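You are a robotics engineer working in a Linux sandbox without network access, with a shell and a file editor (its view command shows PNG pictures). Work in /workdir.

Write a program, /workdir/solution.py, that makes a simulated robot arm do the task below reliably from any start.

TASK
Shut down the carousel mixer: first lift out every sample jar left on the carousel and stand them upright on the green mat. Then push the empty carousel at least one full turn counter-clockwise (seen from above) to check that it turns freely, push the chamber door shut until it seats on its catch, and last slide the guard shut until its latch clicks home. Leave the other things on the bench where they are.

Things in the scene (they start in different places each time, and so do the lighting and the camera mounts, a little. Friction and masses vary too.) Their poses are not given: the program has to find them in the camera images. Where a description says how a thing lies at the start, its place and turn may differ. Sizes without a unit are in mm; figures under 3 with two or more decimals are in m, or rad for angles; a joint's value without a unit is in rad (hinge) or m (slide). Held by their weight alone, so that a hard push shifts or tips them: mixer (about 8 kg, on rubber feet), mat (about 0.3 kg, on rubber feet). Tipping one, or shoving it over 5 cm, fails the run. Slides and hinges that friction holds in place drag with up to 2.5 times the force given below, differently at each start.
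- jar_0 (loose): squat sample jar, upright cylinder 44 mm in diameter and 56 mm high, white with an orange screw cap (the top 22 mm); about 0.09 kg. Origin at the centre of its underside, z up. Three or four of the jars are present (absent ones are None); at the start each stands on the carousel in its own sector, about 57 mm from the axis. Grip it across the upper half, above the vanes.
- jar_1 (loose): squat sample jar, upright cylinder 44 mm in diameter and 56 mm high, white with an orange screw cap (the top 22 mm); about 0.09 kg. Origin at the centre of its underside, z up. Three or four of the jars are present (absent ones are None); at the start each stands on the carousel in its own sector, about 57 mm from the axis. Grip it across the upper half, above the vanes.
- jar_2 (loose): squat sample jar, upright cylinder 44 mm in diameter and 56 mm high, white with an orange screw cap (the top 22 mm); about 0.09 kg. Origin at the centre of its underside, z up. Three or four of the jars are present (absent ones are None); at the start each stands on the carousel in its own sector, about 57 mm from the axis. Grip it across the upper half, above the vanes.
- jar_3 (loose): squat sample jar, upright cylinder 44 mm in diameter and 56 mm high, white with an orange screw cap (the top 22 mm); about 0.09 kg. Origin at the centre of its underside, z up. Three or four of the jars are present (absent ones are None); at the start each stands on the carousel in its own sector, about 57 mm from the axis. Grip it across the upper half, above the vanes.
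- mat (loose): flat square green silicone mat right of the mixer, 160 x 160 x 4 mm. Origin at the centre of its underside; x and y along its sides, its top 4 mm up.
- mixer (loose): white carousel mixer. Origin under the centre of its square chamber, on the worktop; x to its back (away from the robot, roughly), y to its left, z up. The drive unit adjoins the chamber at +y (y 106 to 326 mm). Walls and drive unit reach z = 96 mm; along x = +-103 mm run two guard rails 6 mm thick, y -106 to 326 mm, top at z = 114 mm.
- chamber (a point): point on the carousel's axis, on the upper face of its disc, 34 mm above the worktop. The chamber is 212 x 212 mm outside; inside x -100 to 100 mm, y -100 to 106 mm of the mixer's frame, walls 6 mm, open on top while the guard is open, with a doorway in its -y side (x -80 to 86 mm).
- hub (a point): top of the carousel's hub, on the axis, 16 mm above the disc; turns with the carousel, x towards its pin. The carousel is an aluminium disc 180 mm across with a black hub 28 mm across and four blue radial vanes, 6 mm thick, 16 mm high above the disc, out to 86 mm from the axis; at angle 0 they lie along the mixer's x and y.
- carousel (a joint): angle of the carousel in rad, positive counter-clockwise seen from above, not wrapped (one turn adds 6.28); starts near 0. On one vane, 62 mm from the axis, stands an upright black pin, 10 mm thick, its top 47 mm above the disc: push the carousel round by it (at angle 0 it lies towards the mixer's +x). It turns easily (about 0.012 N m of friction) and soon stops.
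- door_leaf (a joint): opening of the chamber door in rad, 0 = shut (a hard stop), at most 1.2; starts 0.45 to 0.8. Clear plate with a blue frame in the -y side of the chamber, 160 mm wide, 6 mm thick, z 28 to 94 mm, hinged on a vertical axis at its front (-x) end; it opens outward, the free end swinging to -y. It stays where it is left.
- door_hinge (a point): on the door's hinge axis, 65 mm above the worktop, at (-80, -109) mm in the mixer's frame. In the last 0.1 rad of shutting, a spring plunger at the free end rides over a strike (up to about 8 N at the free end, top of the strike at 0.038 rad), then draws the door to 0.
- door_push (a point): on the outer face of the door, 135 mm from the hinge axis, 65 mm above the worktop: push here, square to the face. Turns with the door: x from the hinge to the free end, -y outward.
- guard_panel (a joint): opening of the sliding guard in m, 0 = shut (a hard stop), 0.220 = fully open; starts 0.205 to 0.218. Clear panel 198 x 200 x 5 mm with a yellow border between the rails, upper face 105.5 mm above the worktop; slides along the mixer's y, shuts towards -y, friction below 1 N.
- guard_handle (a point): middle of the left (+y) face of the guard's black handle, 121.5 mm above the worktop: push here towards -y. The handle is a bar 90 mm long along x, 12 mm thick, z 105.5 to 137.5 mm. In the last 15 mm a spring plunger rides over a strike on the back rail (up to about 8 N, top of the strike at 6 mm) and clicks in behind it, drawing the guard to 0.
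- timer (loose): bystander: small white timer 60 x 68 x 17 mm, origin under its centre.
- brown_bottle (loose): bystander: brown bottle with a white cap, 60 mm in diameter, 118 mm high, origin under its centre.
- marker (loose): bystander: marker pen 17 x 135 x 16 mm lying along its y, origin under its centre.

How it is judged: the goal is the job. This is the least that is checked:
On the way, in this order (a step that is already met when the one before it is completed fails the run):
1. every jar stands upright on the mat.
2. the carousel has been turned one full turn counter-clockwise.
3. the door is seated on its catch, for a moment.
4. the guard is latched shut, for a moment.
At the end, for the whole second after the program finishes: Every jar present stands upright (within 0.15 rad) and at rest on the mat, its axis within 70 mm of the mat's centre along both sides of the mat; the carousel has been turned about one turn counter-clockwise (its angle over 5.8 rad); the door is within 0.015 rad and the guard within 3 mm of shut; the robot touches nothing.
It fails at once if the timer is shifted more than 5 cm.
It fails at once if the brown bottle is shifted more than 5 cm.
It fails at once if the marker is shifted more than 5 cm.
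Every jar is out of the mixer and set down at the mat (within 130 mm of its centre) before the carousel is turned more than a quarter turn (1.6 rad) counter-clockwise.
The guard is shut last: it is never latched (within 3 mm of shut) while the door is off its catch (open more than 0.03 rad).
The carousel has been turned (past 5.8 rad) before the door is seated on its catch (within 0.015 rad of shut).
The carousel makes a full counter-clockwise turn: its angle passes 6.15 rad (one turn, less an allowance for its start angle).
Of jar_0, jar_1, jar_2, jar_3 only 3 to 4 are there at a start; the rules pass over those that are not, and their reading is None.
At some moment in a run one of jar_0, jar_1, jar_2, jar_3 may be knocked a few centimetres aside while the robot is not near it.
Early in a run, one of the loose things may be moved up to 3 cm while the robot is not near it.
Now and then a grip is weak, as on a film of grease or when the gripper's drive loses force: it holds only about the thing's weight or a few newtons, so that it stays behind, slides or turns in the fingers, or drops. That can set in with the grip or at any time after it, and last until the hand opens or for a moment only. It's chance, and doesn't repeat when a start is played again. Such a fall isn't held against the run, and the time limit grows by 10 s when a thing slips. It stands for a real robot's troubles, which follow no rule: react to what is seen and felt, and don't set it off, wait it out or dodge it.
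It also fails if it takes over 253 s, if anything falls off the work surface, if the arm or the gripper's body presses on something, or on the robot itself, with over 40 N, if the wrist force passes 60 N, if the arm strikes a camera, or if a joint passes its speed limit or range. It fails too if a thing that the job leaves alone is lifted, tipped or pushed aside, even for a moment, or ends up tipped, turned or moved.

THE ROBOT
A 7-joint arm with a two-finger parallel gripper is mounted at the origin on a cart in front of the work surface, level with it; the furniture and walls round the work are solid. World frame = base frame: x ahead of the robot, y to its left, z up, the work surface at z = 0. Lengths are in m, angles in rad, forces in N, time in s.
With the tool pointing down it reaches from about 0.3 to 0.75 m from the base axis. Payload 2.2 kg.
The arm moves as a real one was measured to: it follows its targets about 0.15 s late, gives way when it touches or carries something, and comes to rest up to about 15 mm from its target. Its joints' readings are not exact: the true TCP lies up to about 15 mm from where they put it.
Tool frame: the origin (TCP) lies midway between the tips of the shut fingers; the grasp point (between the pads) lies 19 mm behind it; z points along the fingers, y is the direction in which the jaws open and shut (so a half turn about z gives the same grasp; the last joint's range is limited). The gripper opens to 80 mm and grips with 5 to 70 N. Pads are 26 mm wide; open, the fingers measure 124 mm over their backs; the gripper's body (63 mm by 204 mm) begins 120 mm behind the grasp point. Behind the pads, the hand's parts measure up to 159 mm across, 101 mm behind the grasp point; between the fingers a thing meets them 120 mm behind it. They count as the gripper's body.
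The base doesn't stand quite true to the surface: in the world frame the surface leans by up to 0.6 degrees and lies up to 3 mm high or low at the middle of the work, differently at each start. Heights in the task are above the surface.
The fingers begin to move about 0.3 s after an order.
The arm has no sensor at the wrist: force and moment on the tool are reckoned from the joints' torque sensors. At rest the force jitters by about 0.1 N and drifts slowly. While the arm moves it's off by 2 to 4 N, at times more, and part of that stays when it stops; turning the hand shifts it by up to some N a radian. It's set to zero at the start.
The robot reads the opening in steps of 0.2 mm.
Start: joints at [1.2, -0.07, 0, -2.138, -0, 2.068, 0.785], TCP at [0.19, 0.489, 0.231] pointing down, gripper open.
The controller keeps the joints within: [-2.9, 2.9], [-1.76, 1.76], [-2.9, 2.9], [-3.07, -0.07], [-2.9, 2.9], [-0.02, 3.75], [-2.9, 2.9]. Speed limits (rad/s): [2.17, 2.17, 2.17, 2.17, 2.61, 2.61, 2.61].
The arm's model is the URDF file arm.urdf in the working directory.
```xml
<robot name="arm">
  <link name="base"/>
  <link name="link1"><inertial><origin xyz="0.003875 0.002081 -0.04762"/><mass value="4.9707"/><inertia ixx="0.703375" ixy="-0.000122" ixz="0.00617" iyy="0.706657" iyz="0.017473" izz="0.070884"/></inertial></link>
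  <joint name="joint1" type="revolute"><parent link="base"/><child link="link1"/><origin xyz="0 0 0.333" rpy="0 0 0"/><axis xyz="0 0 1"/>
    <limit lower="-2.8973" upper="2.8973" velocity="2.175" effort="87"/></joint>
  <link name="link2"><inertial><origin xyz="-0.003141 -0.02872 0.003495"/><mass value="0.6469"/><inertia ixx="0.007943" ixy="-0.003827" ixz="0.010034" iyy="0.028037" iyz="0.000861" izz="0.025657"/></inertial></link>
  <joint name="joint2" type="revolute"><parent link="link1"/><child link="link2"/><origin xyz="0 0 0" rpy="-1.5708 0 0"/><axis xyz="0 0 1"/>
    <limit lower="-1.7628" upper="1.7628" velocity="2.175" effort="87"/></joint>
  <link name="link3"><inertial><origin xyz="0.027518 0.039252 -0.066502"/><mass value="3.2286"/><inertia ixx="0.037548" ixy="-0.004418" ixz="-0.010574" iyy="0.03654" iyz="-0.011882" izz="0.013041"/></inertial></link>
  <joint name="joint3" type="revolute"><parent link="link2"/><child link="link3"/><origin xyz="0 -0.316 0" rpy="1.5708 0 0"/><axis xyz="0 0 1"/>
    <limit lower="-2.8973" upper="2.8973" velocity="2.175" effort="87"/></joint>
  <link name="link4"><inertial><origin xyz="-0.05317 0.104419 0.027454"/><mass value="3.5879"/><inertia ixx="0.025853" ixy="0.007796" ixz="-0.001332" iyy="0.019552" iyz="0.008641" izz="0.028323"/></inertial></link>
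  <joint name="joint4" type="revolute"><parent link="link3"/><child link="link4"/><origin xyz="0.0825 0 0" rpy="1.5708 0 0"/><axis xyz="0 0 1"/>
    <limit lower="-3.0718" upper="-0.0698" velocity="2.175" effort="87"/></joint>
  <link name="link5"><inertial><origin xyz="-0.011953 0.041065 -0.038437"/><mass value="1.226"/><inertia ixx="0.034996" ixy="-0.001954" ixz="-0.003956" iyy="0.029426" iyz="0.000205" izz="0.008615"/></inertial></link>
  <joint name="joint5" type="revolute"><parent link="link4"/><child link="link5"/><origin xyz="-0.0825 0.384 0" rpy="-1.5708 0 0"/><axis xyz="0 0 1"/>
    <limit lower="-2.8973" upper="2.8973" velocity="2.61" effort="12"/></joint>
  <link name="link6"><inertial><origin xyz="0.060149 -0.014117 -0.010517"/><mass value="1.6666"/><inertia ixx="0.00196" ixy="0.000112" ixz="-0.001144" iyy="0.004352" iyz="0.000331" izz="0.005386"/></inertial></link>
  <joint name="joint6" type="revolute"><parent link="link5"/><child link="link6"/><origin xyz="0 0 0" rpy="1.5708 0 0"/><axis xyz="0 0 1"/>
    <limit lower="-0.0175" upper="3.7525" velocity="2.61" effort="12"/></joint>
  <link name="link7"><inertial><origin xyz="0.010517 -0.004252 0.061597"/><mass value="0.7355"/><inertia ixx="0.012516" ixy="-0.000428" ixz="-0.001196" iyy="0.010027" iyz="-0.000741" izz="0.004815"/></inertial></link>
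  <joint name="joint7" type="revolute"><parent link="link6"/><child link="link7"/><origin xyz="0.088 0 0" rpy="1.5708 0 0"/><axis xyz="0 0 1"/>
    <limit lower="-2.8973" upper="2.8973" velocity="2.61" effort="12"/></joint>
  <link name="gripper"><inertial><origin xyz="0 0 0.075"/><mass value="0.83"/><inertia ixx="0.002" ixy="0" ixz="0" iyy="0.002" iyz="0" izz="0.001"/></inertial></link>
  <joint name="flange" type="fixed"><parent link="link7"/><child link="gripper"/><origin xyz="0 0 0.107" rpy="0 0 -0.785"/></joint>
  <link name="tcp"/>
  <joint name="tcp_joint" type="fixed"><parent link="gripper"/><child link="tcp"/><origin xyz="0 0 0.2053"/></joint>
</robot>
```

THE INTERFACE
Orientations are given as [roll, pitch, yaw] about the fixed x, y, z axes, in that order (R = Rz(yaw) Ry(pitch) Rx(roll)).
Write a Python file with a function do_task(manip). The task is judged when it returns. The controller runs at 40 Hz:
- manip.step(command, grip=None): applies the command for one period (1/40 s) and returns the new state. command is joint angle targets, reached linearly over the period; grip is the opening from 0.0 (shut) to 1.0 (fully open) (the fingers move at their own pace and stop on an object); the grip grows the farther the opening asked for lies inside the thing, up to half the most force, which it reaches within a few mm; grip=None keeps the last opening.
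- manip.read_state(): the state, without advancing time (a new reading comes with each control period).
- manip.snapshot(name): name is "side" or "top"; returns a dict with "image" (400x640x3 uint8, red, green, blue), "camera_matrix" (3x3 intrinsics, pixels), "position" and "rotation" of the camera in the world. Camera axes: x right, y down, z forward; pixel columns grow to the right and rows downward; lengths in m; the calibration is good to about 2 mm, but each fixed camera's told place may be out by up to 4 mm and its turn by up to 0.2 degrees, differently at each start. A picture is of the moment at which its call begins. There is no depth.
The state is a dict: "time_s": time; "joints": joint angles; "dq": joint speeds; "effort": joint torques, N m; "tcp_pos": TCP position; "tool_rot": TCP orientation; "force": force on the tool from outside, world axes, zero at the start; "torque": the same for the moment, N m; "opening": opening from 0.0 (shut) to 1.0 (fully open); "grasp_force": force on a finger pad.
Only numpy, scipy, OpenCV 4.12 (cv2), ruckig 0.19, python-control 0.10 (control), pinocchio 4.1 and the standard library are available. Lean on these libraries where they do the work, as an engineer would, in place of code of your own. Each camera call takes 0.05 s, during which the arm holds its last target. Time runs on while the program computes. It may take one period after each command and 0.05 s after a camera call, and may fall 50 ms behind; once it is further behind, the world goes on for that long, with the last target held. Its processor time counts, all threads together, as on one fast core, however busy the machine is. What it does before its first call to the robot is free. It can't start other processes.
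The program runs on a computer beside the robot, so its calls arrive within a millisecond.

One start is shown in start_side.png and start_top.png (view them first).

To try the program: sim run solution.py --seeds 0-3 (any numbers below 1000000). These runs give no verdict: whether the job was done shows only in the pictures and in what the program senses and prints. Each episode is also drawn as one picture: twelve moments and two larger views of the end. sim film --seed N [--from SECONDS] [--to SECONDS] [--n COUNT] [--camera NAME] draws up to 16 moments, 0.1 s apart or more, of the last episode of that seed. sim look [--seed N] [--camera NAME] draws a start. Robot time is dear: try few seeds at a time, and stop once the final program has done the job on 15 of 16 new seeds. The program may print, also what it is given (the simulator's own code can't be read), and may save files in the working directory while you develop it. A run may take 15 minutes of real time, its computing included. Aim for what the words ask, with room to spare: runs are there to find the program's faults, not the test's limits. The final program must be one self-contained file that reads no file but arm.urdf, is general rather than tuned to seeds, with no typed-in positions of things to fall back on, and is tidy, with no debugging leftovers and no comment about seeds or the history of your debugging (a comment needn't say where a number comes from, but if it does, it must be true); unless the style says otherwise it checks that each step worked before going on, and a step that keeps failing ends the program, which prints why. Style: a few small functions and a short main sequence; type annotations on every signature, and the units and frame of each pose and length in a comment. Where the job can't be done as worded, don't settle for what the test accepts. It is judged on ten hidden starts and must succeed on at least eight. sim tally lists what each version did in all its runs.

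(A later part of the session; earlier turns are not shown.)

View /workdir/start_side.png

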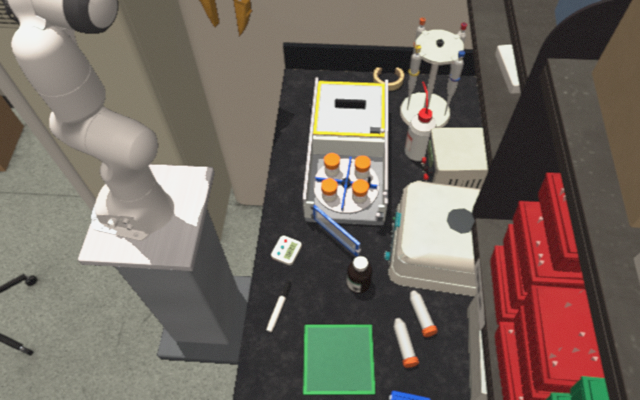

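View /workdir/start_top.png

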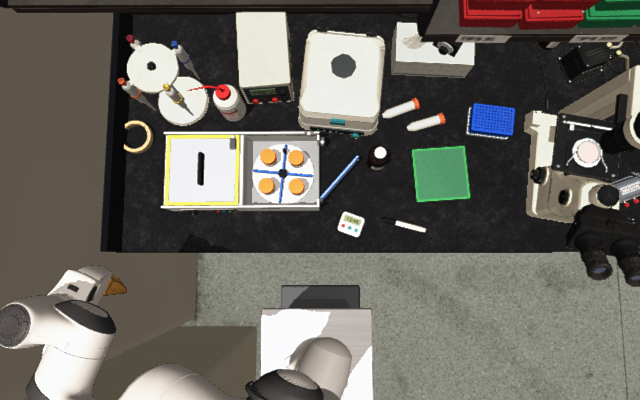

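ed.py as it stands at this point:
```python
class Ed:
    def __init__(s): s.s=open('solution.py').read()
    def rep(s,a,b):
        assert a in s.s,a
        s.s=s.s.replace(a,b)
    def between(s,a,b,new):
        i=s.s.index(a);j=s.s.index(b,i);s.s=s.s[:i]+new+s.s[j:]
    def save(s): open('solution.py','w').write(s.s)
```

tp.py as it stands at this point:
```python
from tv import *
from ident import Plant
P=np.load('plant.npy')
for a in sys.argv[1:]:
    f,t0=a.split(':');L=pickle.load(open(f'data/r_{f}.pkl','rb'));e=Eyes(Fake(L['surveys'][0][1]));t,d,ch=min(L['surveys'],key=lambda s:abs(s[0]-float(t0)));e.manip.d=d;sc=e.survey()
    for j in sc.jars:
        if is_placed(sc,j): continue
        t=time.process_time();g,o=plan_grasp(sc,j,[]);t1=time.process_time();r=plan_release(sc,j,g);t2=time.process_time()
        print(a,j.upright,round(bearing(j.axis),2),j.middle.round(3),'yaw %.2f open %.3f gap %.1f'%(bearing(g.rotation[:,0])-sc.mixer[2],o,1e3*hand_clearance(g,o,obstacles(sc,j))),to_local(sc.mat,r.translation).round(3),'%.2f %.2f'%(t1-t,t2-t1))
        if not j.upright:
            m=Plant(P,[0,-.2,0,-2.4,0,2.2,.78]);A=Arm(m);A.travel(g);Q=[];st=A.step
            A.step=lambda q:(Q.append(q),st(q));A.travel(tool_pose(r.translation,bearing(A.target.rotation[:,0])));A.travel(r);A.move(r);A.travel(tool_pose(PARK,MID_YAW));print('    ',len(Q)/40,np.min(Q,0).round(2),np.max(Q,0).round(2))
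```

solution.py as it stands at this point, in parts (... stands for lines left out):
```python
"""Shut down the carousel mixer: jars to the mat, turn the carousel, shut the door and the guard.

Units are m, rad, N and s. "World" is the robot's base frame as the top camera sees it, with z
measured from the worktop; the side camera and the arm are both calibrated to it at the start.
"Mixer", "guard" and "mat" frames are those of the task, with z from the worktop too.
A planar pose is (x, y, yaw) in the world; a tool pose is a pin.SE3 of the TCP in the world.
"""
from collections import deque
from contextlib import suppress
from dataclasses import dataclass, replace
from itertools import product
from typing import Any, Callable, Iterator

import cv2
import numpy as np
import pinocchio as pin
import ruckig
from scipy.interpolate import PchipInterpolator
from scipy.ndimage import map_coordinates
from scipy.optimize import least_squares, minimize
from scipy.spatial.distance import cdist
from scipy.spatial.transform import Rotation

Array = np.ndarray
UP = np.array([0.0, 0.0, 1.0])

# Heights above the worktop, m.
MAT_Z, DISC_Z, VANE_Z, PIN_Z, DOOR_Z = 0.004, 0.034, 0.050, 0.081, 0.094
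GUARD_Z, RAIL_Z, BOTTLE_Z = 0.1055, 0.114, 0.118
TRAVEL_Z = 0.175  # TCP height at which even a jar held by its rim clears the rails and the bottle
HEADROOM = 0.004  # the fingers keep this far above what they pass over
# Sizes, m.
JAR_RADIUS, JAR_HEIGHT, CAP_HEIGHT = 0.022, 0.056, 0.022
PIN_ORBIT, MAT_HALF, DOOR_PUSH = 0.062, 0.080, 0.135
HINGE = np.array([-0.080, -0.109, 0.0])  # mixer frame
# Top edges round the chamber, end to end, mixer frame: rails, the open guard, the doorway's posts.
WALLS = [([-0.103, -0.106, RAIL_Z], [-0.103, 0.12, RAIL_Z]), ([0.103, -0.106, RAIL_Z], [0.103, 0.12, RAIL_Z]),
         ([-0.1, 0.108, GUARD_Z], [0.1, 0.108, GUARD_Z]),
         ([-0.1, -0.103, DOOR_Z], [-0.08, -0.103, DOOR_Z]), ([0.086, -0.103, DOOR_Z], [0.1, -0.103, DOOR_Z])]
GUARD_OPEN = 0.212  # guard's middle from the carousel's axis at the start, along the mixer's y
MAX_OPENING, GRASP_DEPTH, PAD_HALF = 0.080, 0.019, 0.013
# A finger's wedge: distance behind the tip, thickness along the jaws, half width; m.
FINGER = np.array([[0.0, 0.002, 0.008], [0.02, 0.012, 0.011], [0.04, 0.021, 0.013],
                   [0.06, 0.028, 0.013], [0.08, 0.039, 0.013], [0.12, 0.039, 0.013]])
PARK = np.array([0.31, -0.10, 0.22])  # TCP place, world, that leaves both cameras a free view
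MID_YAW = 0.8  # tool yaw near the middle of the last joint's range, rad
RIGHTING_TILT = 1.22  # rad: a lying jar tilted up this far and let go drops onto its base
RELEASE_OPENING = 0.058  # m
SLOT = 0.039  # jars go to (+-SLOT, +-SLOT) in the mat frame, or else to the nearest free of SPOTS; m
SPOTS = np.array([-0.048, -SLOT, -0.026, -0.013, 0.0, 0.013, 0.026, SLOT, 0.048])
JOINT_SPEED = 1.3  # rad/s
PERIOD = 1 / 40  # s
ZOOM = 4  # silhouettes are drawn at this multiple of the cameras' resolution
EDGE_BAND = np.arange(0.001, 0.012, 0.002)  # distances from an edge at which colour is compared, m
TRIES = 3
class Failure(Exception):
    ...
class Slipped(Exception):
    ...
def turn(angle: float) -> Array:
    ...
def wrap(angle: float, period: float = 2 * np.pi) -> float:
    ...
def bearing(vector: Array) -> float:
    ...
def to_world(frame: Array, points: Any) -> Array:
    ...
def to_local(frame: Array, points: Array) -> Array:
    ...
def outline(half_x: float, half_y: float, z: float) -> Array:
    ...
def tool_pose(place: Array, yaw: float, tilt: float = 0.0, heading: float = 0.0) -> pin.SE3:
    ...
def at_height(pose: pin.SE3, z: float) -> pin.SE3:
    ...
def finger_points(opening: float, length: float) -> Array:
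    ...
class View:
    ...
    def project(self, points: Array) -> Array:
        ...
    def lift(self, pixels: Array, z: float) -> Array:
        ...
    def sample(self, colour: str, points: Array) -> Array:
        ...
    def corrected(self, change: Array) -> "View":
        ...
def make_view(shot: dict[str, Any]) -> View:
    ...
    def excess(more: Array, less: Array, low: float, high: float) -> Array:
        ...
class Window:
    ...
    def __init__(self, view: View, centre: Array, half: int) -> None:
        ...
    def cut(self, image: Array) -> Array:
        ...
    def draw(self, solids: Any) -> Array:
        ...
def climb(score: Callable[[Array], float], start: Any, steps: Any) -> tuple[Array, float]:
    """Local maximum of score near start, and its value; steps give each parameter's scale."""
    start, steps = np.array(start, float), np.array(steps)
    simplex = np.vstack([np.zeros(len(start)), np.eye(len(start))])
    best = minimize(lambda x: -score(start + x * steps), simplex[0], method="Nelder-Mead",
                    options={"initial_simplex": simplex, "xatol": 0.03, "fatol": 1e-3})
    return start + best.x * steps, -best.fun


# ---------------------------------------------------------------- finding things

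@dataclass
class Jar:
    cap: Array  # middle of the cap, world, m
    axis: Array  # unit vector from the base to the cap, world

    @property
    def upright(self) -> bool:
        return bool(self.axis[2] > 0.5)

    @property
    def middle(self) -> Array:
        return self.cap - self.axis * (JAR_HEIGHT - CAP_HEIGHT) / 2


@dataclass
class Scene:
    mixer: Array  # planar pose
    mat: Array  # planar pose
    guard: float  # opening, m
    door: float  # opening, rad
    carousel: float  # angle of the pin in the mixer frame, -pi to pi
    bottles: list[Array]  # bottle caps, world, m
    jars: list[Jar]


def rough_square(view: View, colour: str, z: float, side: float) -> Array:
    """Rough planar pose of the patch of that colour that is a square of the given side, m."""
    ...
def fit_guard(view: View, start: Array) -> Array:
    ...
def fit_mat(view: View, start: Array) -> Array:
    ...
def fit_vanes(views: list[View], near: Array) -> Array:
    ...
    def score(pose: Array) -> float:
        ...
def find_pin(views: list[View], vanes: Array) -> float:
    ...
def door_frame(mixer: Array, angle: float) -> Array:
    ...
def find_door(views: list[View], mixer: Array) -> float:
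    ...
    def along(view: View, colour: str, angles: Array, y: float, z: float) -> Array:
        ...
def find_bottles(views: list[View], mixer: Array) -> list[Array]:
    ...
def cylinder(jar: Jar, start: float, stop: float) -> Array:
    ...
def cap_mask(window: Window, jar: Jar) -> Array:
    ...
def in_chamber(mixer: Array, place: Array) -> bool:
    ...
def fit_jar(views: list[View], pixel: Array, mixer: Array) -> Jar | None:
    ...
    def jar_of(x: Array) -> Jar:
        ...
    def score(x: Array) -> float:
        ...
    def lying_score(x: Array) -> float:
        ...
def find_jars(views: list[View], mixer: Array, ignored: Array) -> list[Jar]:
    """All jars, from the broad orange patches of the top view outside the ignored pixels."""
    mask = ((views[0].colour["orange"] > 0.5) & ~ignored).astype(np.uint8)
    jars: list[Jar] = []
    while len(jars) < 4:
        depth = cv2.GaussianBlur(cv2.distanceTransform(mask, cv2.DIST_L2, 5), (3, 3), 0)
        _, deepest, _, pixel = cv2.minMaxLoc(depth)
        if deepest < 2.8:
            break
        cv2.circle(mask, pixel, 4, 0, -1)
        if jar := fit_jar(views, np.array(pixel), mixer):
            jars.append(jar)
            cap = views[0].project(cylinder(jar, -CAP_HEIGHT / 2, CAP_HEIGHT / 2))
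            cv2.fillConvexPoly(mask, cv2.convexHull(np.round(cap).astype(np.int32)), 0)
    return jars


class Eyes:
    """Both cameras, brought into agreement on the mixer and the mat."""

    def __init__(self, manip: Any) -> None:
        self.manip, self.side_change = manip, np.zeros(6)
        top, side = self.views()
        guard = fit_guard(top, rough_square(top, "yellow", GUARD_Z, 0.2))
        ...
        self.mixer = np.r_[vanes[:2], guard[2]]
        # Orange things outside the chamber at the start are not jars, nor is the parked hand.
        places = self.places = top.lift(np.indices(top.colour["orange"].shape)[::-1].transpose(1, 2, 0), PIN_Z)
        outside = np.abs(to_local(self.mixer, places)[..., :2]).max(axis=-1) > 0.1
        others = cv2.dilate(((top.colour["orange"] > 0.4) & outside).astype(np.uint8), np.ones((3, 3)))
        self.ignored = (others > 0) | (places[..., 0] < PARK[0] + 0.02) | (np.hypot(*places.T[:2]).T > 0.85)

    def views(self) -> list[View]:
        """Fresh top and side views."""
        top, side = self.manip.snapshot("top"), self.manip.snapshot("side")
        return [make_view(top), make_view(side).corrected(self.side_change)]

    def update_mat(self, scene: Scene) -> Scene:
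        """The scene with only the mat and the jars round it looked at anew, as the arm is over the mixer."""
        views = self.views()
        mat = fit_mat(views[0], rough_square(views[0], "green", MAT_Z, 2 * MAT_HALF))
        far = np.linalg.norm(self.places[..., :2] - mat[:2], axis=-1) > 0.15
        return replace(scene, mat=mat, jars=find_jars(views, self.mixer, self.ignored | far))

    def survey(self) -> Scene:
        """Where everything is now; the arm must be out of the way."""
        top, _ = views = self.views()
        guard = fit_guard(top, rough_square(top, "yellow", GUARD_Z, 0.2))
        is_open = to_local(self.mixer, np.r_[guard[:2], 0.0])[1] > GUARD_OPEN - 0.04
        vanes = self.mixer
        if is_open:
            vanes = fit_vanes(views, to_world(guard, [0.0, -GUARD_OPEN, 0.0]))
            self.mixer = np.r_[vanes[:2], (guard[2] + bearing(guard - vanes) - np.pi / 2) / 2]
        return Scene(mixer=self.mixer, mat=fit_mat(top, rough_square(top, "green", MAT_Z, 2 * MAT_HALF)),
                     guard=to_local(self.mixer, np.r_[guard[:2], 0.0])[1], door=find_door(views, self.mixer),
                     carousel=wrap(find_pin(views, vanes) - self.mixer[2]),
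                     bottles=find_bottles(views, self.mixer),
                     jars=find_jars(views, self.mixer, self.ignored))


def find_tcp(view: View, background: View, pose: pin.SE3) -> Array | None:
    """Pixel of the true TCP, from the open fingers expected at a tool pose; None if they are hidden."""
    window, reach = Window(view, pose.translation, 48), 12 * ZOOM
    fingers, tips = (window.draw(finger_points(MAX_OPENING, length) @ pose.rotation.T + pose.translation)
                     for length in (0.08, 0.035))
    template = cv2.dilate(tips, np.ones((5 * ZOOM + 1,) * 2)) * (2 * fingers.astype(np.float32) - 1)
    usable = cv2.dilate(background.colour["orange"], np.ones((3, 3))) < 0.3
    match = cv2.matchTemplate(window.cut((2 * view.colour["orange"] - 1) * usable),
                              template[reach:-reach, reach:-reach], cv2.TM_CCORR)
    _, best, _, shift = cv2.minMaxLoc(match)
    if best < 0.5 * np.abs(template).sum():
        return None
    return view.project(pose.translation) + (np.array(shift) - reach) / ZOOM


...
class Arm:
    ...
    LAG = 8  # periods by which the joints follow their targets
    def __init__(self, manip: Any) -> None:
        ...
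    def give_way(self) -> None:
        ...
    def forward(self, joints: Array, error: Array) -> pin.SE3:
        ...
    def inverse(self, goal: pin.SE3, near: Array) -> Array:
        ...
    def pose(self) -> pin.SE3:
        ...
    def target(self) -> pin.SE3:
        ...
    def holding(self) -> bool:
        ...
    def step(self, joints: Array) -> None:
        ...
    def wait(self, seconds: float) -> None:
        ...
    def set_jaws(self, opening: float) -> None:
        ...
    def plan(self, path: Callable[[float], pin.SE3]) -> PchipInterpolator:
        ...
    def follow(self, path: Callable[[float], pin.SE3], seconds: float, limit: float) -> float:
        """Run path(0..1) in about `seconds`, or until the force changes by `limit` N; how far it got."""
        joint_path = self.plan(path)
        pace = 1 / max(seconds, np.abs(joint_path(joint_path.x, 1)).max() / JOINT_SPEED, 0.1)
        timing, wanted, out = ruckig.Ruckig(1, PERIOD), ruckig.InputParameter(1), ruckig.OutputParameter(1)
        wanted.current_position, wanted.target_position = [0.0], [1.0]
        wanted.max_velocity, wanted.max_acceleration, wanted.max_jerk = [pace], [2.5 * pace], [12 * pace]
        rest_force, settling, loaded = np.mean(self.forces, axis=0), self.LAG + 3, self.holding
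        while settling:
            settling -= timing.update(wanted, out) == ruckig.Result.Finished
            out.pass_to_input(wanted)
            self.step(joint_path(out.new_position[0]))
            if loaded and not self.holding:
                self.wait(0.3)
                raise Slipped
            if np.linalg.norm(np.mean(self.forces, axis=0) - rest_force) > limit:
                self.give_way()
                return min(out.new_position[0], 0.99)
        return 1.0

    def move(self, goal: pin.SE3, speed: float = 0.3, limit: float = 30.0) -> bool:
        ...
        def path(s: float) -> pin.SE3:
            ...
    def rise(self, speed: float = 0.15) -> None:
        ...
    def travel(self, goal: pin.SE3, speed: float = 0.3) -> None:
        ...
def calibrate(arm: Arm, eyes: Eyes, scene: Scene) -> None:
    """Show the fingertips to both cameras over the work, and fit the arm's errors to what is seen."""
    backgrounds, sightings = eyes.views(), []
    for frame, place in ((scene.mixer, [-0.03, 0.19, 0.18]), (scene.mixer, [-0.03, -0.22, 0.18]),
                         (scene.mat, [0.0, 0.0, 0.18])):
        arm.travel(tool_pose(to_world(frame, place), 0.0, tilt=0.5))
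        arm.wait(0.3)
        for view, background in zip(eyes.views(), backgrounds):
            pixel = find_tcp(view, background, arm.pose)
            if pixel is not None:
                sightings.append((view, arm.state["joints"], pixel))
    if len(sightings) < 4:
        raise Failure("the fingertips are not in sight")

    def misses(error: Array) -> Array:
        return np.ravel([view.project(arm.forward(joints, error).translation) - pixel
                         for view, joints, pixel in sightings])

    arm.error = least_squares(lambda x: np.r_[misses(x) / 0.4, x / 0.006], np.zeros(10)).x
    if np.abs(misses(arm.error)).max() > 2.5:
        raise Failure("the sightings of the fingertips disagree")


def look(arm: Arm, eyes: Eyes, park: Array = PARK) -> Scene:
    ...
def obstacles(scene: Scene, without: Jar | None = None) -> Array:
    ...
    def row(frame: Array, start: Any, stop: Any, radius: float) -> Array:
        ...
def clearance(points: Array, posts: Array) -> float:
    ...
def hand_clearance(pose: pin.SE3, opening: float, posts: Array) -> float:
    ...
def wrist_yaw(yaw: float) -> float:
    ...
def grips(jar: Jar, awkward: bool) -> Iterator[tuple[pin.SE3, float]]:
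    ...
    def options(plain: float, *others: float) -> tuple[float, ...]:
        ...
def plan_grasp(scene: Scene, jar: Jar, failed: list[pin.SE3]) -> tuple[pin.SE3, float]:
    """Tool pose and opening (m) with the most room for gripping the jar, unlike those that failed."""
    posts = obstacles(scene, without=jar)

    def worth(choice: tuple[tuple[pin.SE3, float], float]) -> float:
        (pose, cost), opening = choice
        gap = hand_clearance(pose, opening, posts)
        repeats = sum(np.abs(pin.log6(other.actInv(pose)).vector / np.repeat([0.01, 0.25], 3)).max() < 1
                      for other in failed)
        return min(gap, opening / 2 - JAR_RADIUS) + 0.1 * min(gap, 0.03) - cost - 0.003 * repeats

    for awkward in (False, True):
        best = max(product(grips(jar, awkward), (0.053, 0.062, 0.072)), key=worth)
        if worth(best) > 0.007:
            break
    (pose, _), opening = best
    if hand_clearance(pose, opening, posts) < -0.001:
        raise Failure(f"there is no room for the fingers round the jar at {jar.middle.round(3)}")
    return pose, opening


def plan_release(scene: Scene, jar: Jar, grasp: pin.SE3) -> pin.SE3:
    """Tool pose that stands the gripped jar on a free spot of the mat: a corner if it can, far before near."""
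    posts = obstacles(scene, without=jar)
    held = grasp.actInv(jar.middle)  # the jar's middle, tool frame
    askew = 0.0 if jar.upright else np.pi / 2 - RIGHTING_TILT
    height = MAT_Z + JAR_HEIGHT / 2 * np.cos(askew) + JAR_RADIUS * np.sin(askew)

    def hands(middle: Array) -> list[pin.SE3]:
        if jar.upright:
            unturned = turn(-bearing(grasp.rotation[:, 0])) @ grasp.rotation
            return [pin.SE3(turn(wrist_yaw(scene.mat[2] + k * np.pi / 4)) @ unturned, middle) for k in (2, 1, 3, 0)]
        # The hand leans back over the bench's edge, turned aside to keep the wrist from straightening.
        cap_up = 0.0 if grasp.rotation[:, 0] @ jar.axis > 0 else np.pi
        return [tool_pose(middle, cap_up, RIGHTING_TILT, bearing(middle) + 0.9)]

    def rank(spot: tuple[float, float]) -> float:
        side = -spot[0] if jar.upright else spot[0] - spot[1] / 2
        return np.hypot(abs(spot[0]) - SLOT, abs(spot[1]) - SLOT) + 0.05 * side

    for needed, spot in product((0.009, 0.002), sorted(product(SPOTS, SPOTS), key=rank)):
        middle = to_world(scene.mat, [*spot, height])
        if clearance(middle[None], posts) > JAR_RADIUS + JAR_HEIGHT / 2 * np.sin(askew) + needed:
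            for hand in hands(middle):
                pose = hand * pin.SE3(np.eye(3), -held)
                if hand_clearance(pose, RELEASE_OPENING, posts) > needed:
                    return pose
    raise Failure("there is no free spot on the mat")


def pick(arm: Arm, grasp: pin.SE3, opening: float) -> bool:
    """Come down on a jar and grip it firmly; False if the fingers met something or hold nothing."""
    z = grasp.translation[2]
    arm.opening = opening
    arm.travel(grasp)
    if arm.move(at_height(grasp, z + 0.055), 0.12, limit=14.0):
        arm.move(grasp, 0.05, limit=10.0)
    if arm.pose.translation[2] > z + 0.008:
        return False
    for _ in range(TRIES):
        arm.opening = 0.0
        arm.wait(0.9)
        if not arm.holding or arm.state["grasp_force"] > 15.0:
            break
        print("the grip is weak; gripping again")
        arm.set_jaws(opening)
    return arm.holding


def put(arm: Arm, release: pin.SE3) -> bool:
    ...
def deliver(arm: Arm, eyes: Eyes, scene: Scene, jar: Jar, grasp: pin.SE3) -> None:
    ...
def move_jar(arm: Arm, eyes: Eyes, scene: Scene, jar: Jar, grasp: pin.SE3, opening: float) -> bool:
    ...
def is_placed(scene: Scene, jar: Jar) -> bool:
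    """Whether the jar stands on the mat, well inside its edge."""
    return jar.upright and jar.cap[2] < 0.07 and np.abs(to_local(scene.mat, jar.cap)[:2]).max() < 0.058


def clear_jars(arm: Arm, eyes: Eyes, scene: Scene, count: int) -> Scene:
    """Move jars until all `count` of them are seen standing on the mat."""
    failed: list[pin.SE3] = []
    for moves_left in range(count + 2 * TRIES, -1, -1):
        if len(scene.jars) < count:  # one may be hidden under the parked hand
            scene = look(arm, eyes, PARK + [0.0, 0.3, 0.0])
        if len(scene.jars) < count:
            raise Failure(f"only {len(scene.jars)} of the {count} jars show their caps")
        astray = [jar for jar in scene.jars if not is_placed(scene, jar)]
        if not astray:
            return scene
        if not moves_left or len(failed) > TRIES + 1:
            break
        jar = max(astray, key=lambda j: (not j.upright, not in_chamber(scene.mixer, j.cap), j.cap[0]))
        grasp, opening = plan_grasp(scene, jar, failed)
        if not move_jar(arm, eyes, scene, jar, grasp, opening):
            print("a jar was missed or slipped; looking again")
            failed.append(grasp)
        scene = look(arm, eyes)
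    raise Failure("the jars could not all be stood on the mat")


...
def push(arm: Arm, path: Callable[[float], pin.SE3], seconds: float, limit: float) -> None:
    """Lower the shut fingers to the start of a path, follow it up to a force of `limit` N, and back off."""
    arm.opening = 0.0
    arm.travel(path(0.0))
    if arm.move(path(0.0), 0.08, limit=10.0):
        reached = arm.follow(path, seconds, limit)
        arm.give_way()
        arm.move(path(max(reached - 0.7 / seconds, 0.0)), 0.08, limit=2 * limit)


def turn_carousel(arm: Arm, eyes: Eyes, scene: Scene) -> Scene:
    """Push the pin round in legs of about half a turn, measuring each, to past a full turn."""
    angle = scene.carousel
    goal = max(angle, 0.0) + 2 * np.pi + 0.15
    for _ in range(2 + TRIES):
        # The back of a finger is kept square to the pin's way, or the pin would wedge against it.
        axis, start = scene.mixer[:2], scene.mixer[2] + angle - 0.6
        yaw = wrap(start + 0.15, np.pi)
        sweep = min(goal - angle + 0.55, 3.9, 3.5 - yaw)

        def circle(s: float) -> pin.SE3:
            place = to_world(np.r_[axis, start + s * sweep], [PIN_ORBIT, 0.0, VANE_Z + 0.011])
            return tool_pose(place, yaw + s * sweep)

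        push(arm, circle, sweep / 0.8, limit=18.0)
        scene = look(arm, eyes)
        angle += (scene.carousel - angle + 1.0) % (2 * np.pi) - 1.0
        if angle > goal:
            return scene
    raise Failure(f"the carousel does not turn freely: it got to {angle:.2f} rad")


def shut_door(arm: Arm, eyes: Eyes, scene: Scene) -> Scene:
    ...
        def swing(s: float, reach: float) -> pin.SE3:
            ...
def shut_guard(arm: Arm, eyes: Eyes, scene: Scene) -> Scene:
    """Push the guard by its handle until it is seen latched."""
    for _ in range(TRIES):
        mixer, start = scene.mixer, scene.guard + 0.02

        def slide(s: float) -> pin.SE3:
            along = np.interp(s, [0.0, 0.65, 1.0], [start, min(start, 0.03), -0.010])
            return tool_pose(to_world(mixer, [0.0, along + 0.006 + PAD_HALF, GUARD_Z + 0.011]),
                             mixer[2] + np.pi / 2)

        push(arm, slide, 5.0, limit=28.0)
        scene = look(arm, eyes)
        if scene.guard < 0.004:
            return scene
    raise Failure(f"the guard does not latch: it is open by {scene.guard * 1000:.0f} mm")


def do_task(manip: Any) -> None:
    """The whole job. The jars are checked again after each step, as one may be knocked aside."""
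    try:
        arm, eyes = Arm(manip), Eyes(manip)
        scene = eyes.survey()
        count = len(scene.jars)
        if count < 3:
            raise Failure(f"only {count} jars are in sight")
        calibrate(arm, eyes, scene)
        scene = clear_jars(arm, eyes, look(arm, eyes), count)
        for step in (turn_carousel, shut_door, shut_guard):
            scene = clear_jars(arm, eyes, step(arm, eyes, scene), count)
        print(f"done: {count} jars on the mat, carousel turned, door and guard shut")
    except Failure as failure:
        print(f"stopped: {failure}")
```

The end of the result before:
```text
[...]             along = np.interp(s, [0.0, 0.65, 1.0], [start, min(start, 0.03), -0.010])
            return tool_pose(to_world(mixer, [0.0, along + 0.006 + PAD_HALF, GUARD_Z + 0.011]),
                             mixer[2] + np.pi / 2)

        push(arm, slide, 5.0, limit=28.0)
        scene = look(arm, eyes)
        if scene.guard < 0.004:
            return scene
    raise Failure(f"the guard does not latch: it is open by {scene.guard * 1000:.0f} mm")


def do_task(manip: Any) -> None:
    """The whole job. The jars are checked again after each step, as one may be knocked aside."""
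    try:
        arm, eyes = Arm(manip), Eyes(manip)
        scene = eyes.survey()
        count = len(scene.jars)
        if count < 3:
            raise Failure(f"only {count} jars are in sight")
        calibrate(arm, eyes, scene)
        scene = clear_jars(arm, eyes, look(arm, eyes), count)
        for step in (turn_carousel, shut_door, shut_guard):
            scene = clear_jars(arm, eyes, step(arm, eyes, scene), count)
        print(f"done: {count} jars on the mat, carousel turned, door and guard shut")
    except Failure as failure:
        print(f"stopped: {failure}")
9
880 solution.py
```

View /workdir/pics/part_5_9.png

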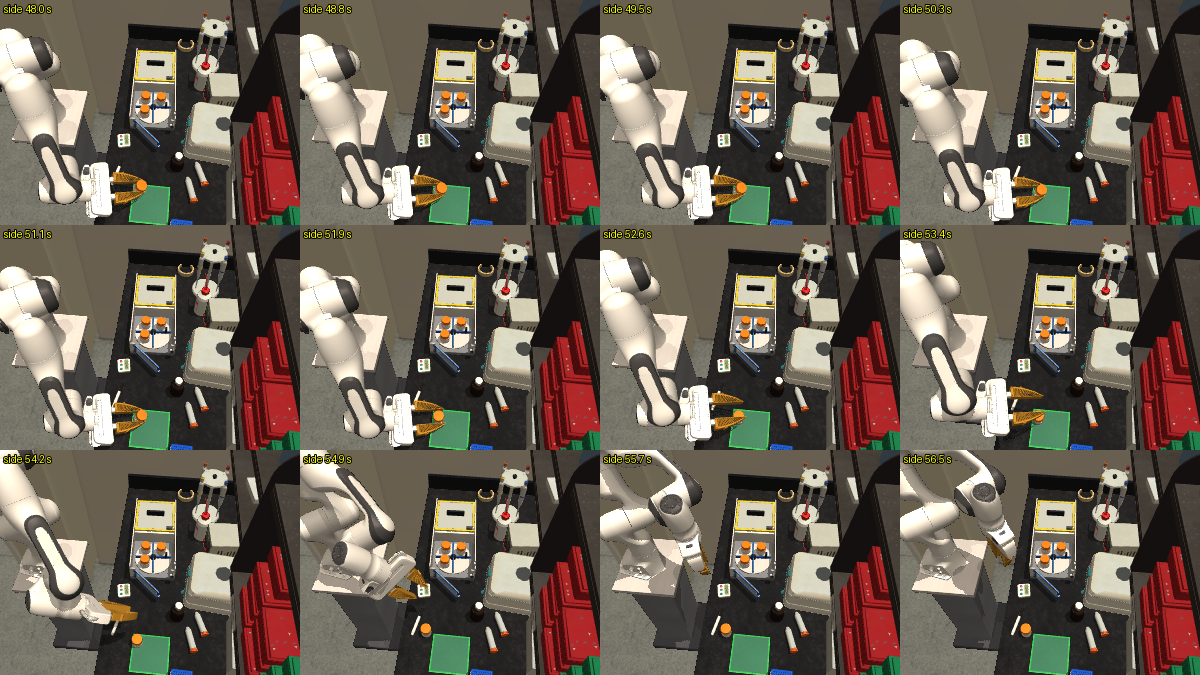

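```bash
cd /workdir; python - <<'E'
from ed import Ed
e=Ed()
e.rep('''"Mixer", "guard" and "mat" frames are those of the task, with z from the worktop too.
A planar pose is (x, y, yaw) in the world; a tool pose is a pin.SE3 of the TCP in the world.
''','''The mixer and mat frames are those of the task. A planar pose is (x, y, yaw) of such a frame in the
world; a tool pose is a pin.SE3 of the TCP in the world; a place is (x, y, z).
''')
e.rep("    jars: list[Jar]\n\n\ndef rough","    jars: list[Jar]\n    clutter: Array  # points on whatever else stands out from the dark bench, world, m\n\n\ndef rough")
e.rep("GUARD_Z, RAIL_Z, BOTTLE_Z = 0.1055, 0.114, 0.118\n","GUARD_Z, RAIL_Z, BOTTLE_Z = 0.1055, 0.114, 0.118\nCLUTTER_Z = 0.05  # assumed for the other things on the bench\n")
e.between('class Eyes','    def views(self)','''def find_clutter(top: View, jars: list[Jar]) -> Array:
    """World points on everything bright in the top view, other than the mat and the jars."""
    mask = ((top.colour["bright"] > 0.45) & (top.colour["green"] < 0.2)).astype(np.uint8)
    for jar in jars:
        hull = cv2.convexHull(top.project(cylinder(jar, CAP_HEIGHT / 2 - JAR_HEIGHT, CAP_HEIGHT / 2)).astype(np.int32))
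        cv2.fillConvexPoly(mask, hull, 0)
        cv2.polylines(mask, [hull], True, 0, 5)
    return top.lift(2 * np.argwhere(mask[::2, ::2])[:, ::-1], CLUTTER_Z / 2) * [1, 1, 2]


def landmarks(view: View, guard: Array, mat: Array) -> Array:
    """World places of guard, carousel and mat by one view, given rough planar poses of guard and mat."""
    vanes = fit_vanes([view], to_world(guard, [0.0, -GUARD_OPEN, 0.0]))
    return np.array([[*fit_guard(view, guard)[:2], GUARD_Z], [*vanes[:2], (DISC_Z + VANE_Z) / 2],
                     [*fit_mat(view, mat)[:2], MAT_Z]])


def find_guard(top: View) -> Array:
    """Planar pose of the guard's middle."""
    return fit_guard(top, rough_square(top, "yellow", GUARD_Z, 0.2))


def find_mat(top: View) -> Array:
    """Planar pose of the mat."""
    return fit_mat(top, rough_square(top, "green", MAT_Z, 2 * MAT_HALF))


class Eyes:
    """Both cameras, the side one brought into agreement with the top one on the mixer and the mat."""

    def __init__(self, manip: Any) -> None:
        self.manip, self.side_change = manip, np.zeros(6)
        top, side = self.views()
        guard, mat = find_guard(top), find_mat(top)
        points, pixels = landmarks(top, guard, mat), side.project(landmarks(side, guard, mat))
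        self.side_change = least_squares(lambda x: np.r_[
            (side.corrected(x).project(points) - pixels).ravel() / 0.3, x / 0.005], np.zeros(6)).x
        self.mixer = np.r_[points[1, :2], guard[2]]  # planar pose
        # World place, at about the caps' height, of each pixel of the top view.
        self.places = top.lift(np.indices(top.colour["orange"].shape)[::-1].transpose(1, 2, 0), PIN_Z)
        # Not jars: what is orange outside the chamber at the start, the parked hand, anything out of reach.
        outside = np.abs(to_local(self.mixer, self.places)[..., :2]).max(axis=-1) > 0.1
        others = cv2.dilate(((top.colour["orange"] > 0.4) & outside).astype(np.uint8), np.ones((3, 3)))
        self.ignored = ((others > 0) | (self.places[..., 0] < PARK[0] + 0.02)
                        | (np.linalg.norm(self.places[..., :2], axis=-1) > 0.85))

''')
e.rep('''mat = fit_mat(views[0], rough_square(views[0], "green", MAT_Z, 2 * MAT_HALF))''',"mat = find_mat(views[0])")
e.between('        top, _ = views = self.views()','def find_tcp','''        views = self.views()
        guard, vanes = find_guard(views[0]), self.mixer
        middle = np.r_[guard[:2], GUARD_Z]
        if to_local(self.mixer, middle)[1] > GUARD_OPEN - 0.05:  # the carousel shows only with the guard open
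            vanes = fit_vanes(views, to_world(guard, [0.0, -GUARD_OPEN, 0.0]))
            self.mixer = np.r_[vanes[:2], (guard[2] + bearing(guard - vanes) - np.pi / 2) / 2]
        jars = find_jars(views, self.mixer, self.ignored)
        return Scene(mixer=self.mixer, mat=find_mat(views[0]), guard=to_local(self.mixer, middle)[1],
                     door=find_door(views, self.mixer), carousel=wrap(find_pin(views, vanes) - self.mixer[2]),
                     bottles=find_bottles(views, self.mixer), jars=jars, clutter=find_clutter(views[0], jars))


''')
e.rep('''    posts = obstacles(scene, without=jar)

    def worth(''','''    posts = obstacles(scene, without=jar)
    beside = (np.linalg.norm(scene.clutter - jar.middle, axis=1) < 0.1) & (not in_chamber(scene.mixer, jar.cap))
    clutter = np.insert(scene.clutter[beside], 3, 0.003, axis=1)

    def worth(''')
e.rep('''        gap = hand_clearance(pose, opening, posts)
''','''        gap = hand_clearance(pose, opening, posts)
        if len(clutter):  # its height is not known, so it is avoided but rules nothing out
            gap = min(gap, max(hand_clearance(pose, opening, clutter), 0.001))
''')
e.rep('''    arm.opening = 0.0
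    arm.travel(path(0.0))''','''    arm.set_jaws(0.0)
    arm.travel(path(0.0))''')
e.rep("scene.guard < 0.004","scene.guard < 0.003")
e.rep('''        grasp, opening = plan_grasp(scene, jar, failed)
''','''        print(f"fetching the {'standing' if jar.upright else 'lying'} jar "
              f"{'in' if in_chamber(scene.mixer, jar.cap) else 'outside'} the chamber")
        grasp, opening = plan_grasp(scene, jar, failed)
''')
e.rep('''        if angle > goal:
''','''        if angle > goal:
            print(f"the carousel is at {angle:.2f} rad")
''')
e.rep('''        print(f"done: {count} jars on the mat, carousel turned, door and guard shut")''','''        spread = max(np.abs(to_local(scene.mat, jar.cap)[:2]).max() for jar in scene.jars)
        print(f"done: {count} jars within {spread * 1000:.0f} mm of the mat's centre, "
              f"door at {scene.door:.3f} rad, guard at {scene.guard * 1000:.1f} mm")''')
e.rep('''        hull = cv2.convexHull(top.project(cylinder(jar, CAP_HEIGHT / 2 - JAR_HEIGHT, CAP_HEIGHT / 2)).astype(np.int32))
''','''        rims = top.project(cylinder(jar, CAP_HEIGHT / 2 - JAR_HEIGHT, CAP_HEIGHT / 2))
        hull = cv2.convexHull(np.round(rims).astype(np.int32))
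''')
e.rep('''    return top.lift(2 * np.argwhere(mask[::2, ::2])[:, ::-1], CLUTTER_Z / 2) * [1, 1, 2]''','''    return top.lift(2 * np.argwhere(mask[::2, ::2])[:, ::-1], CLUTTER_Z / 2) + CLUTTER_Z / 2 * UP''')
e.rep('''how far it got."""''','''how far it got.

        Raises Slipped if a jar that was held at the start is lost on the way.
        """''')
e.rep('''    """Whether the jar stands on the mat, well inside its edge."""''','''    """Whether the jar stands on the mat, its axis within 0.058 m of the centre along both sides."""''')
e.rep("    for frame, place in ((scene.mixer","    # Places in m, mixer and mat frames: over the guard, beyond the door, over the mat.\n    for frame, place in ((scene.mixer")
e.rep("GUARD_OPEN = 0.212  # guard's middle from the carousel's axis at the start, along the mixer's y","GUARD_OPEN = 0.212  # the open guard's middle, roughly: y in the mixer frame")
e.rep("that leaves both cameras a free view","in front of the bench, that leaves both cameras a free view")
e.rep("# TCP place, world, in front of the bench, that leaves both cameras a free view","# TCP place, world, m, that leaves both cameras a free view")
e.save()
E
awk 'length>116' solution.py; python -m pyflakes solution.py 2>&1 | head -3; python tp.py 2233587746:56 1923887429:59 950156791:46 911358411:26 1839075008:25 | grep -v '^ '; time sim run solution.py --seeds 100-103
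```

```text
            yield tool_pose(place, wrist_yaw(bearing(jar.axis) + skew)), 0.2 * abs(along) + 0.01 * abs(skew) + up / 2
2233587746:56 True 0.0 [ 0.424 -0.315  0.03 ] yaw -0.43 open 0.072 gap 1000.0 [ 0.039 -0.039  0.028] 0.15 0.00
2233587746:56 True 0.0 [0.469 0.101 0.062] yaw -0.69 open 0.072 gap 12.2 [ 0.039 -0.039  0.028] 0.10 0.00
2233587746:56 True 0.0 [0.545 0.101 0.062] yaw -0.69 open 0.072 gap 13.5 [ 0.039 -0.039  0.028] 0.09 0.00
2233587746:56 True 0.0 [0.472 0.02  0.062] yaw 0.62 open 0.072 gap 13.0 [ 0.039 -0.039  0.028] 0.11 0.00
1923887429:59 True 0.0 [0.475 0.181 0.062] yaw 2.47 open 0.062 gap 13.0 [0.039 0.039 0.028] 0.10 0.00
1923887429:59 True 0.0 [0.475 0.115 0.062] yaw 2.34 open 0.072 gap 16.0 [0.039 0.039 0.028] 0.10 0.00
1923887429:59 False 1.93 [ 0.676 -0.239  0.022] yaw 2.05 open 0.053 gap 72.0 [-0.028  0.045  0.033] 0.13 0.00
950156791:46 True 0.0 [0.471 0.044 0.062] yaw 0.20 open 0.072 gap 31.2 [0.039 0.039 0.028] 0.10 0.00
950156791:46 False 1.52 [ 0.385 -0.291  0.019] yaw 1.58 open 0.053 gap 104.6 [-0.027  0.041  0.033] 0.13 0.00
911358411:26 True 0.0 [0.51  0.179 0.062] yaw 0.70 open 0.072 gap 11.9 [ 0.039 -0.039  0.028] 0.11 0.00
911358411:26 True 0.0 [0.504 0.103 0.062] yaw 0.70 open 0.072 gap 9.4 [ 0.039 -0.039  0.028] 0.11 0.00
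911358411:26 True 0.0 [0.585 0.101 0.062] yaw 0.44 open 0.072 gap 18.7 [ 0.039 -0.039  0.028] 0.11 0.00
911358411:26 False -1.63 [ 0.607 -0.079  0.024] yaw 1.86 open 0.072 gap 10.0 [-0.024  0.047  0.044] 0.14 0.00
1839075008:25 True 0.0 [0.47  0.101 0.062] yaw -0.69 open 0.072 gap 12.3 [ 0.039 -0.039  0.028] 0.11 0.00
1839075008:25 True 0.0 [0.545 0.101 0.062] yaw -0.69 open 0.072 gap 13.4 [ 0.039 -0.039  0.028] 0.11 0.00
1839075008:25 True 0.0 [0.472 0.021 0.062] yaw 0.62 open 0.072 gap 12.3 [ 0.039 -0.039  0.028] 0.12 0.00
1839075008:25 False 2.33 [ 0.484 -0.158  0.02 ] yaw 2.29 open 0.053 gap 9.1 [-0.027  0.042  0.033] 0.14 0.00
seed 100: ran (141.63 s, 2.33 s of it while the program computed)
  peaks (forces smoothed over 0.04 s; joint_speed as a share of its limit): {'wrist_N': 33.27, 'joint_speed': 0.55}
  printed:
    fetching the standing jar in the chamber
    fetching the standing jar in the chamber
    fetching the standing jar in the chamber
    the carousel is at 6.73 rad
    done: 3 jars within 40 mm of the mat's centre, door at -0.004 rad, guard at 0.3 mm
seed 101: ran (153.16 s, 1.58 s of it while the program computed)
  peaks (forces smoothed over 0.04 s; joint_speed as a share of its limit): {'wrist_N': 30.1, 'joint_speed': 0.54}
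  printed:
    fetching the standing jar in the chamber
    fetching the standing jar in the chamber
    fetching the standing jar in the chamber
    fetching the standing jar in the chamber
    the carousel is at 6.64 rad
    done: 4 jars within 52 mm of the mat's centre, door at 0.006 rad, guard at 0.1 mm
seed 102: ran (153.25 s, 1.72 s of it while the program computed)
  peaks (forces smoothed over 0.04 s; joint_speed as a share of its limit): {'wrist_N': 32.45, 'joint_speed': 0.54}
  printed:
    fetching the standing jar in the chamber
    fetching the standing jar in the chamber
    fetching the standing jar in the chamber
    fetching the standing jar in the chamber
    the carousel is at 6.83 rad
    done: 4 jars within 45 mm of the mat's centre, door at 0.004 rad, guard at -0.5 mm
seed 103: ran (134.83 s, 1.91 s of it while the program computed)
  peaks (forces smoothed over 0.04 s; joint_speed as a share of its limit): {'wrist_N': 32.13, 'joint_speed': 0.55}
  printed:
    fetching the standing jar in the chamber
    fetching the standing jar in the chamber
    fetching the standing jar in the chamber
    the grip is weak; gripping again
    the carousel is at 6.70 rad
    done: 3 jars within 44 mm of the mat's centre, door at 0.004 rad, guard at -0.1 mm
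seed 100 drawn, picture: /workdir/pics/film_39_100.png
seed 101 drawn, picture: /workdir/pics/film_39_101.png
seed 102 drawn, picture: /workdir/pics/film_39_102.png
seed 103 drawn, picture: /workdir/pics/film_39_103.png
4 run

real	3m54.132s
user	0m0.031s
sys	0m0.007s
```

View /workdir/pics/film_39_100.png

```bash
cd /workdir; sim run solution.py --seeds 104-107 | grep -v 'standing jar in'; sim run solution.py --seeds 108-111 | grep -v 'standing jar in'
```

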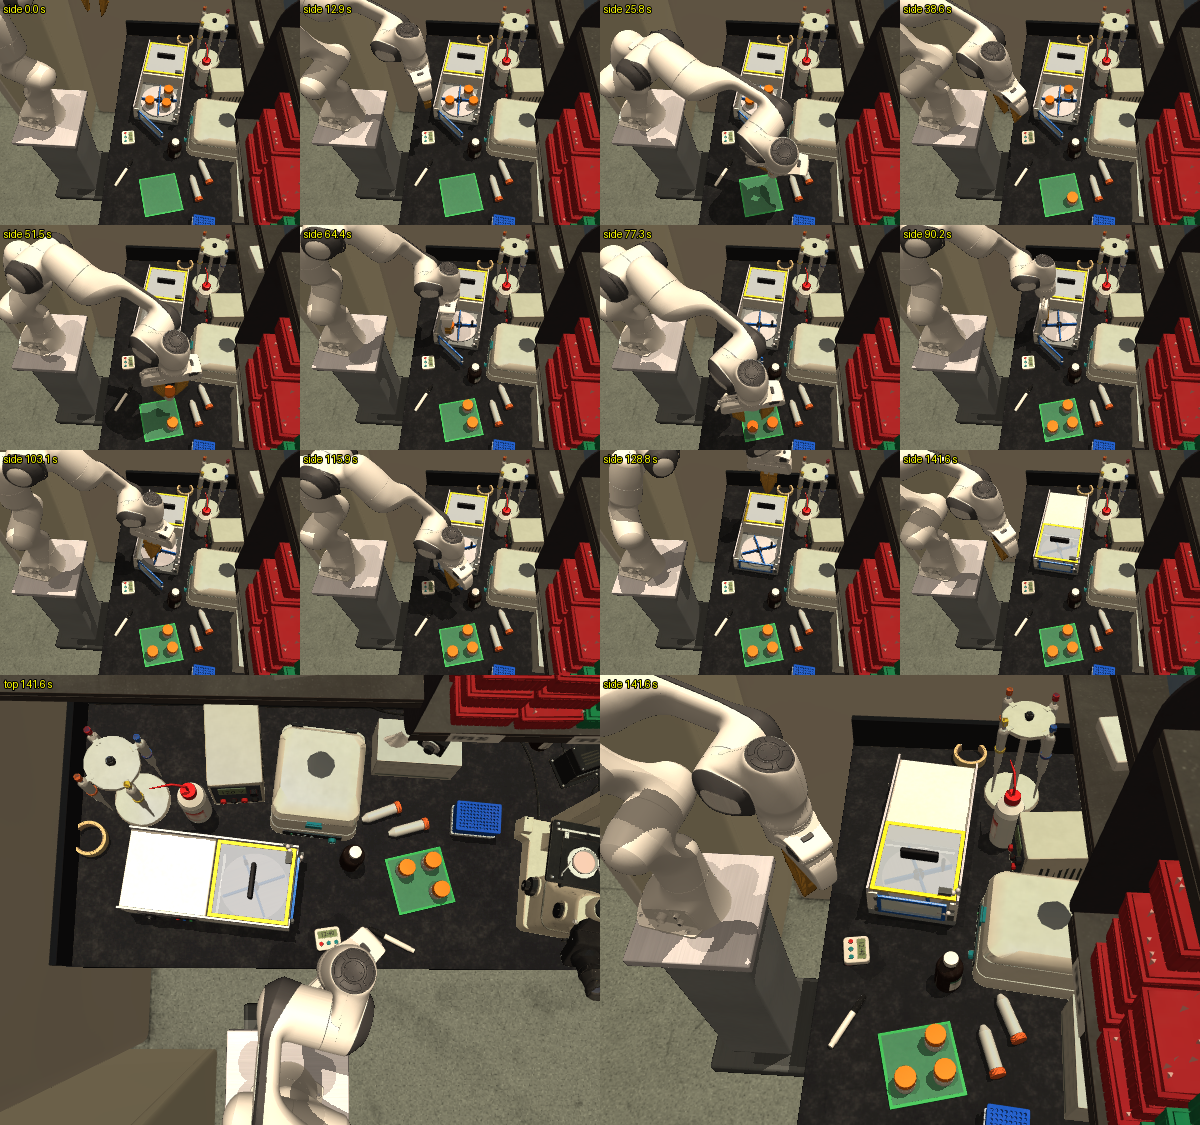

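```text
seed 104: ran (174.04 s, 1.89 s of it while the program computed)
  peaks (forces smoothed over 0.04 s; joint_speed as a share of its limit): {'wrist_N': 32.0, 'joint_speed': 0.54}
  printed:
    fetching the standing jar outside the chamber
    the carousel is at 6.67 rad
    done: 4 jars within 44 mm of the mat's centre, door at 0.018 rad, guard at -0.9 mm
seed 105: ran (155.59 s, 2.44 s of it while the program computed)
  peaks (forces smoothed over 0.04 s; joint_speed as a share of its limit): {'wrist_N': 32.97, 'joint_speed': 0.53}
  printed:
    the carousel is at 6.67 rad
    done: 4 jars within 46 mm of the mat's centre, door at 0.004 rad, guard at -0.2 mm
seed 106: ran (153.68 s, 1.38 s of it while the program computed)
  peaks (forces smoothed over 0.04 s; joint_speed as a share of its limit): {'wrist_N': 30.91, 'joint_speed': 0.54}
  printed:
    the grip is weak; gripping again
    the carousel is at 6.70 rad
    done: 4 jars within 44 mm of the mat's centre, door at 0.008 rad, guard at -0.4 mm
seed 107: ran (135.03 s, 1.21 s of it while the program computed)
  peaks (forces smoothed over 0.04 s; joint_speed as a share of its limit): {'wrist_N': 33.23, 'joint_speed': 0.53}
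  printed:
    the carousel is at 6.67 rad
    done: 3 jars within 45 mm of the mat's centre, door at 0.000 rad, guard at 0.3 mm
seed 104 drawn, picture: /workdir/pics/film_43_104.png
seed 105 drawn, picture: /workdir/pics/film_43_105.png
seed 106 drawn, picture: /workdir/pics/film_43_106.png
seed 107 drawn, picture: /workdir/pics/film_43_107.png
4 run
seed 108: ran (155.03 s, 2.68 s of it while the program computed)
  peaks (forces smoothed over 0.04 s; joint_speed as a share of its limit): {'wrist_N': 32.17, 'joint_speed': 0.53}
  printed:
    the carousel is at 6.65 rad
    done: 4 jars within 44 mm of the mat's centre, door at 0.004 rad, guard at 0.4 mm
seed 109: ran (154.59 s, 1.69 s of it while the program computed)
  peaks (forces smoothed over 0.04 s; joint_speed as a share of its limit): {'wrist_N': 32.67, 'joint_speed': 0.54}
  printed:
    the carousel is at 6.68 rad
    done: 4 jars within 47 mm of the mat's centre, door at 0.002 rad, guard at 0.8 mm
seed 110: ran (155.57 s, 1.62 s of it while the program computed)
  peaks (forces smoothed over 0.04 s; joint_speed as a share of its limit): {'wrist_N': 34.33, 'joint_speed': 0.54}
  printed:
    the carousel is at 6.64 rad
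    done: 4 jars within 45 mm of the mat's centre, door at 0.006 rad, guard at 0.4 mm
seed 111: ran (1.4 s)
  peaks (forces smoothed over 0.04 s; joint_speed as a share of its limit): {'wrist_N': 0.04, 'joint_speed': 0.0}
  printed:
    stopped: no yellow square of 200 mm in sight
seed 108 drawn, picture: /workdir/pics/film_47_108.png
seed 109 drawn, picture: /workdir/pics/film_47_109.png
seed 110 drawn, picture: /workdir/pics/film_47_110.png
4 run
```

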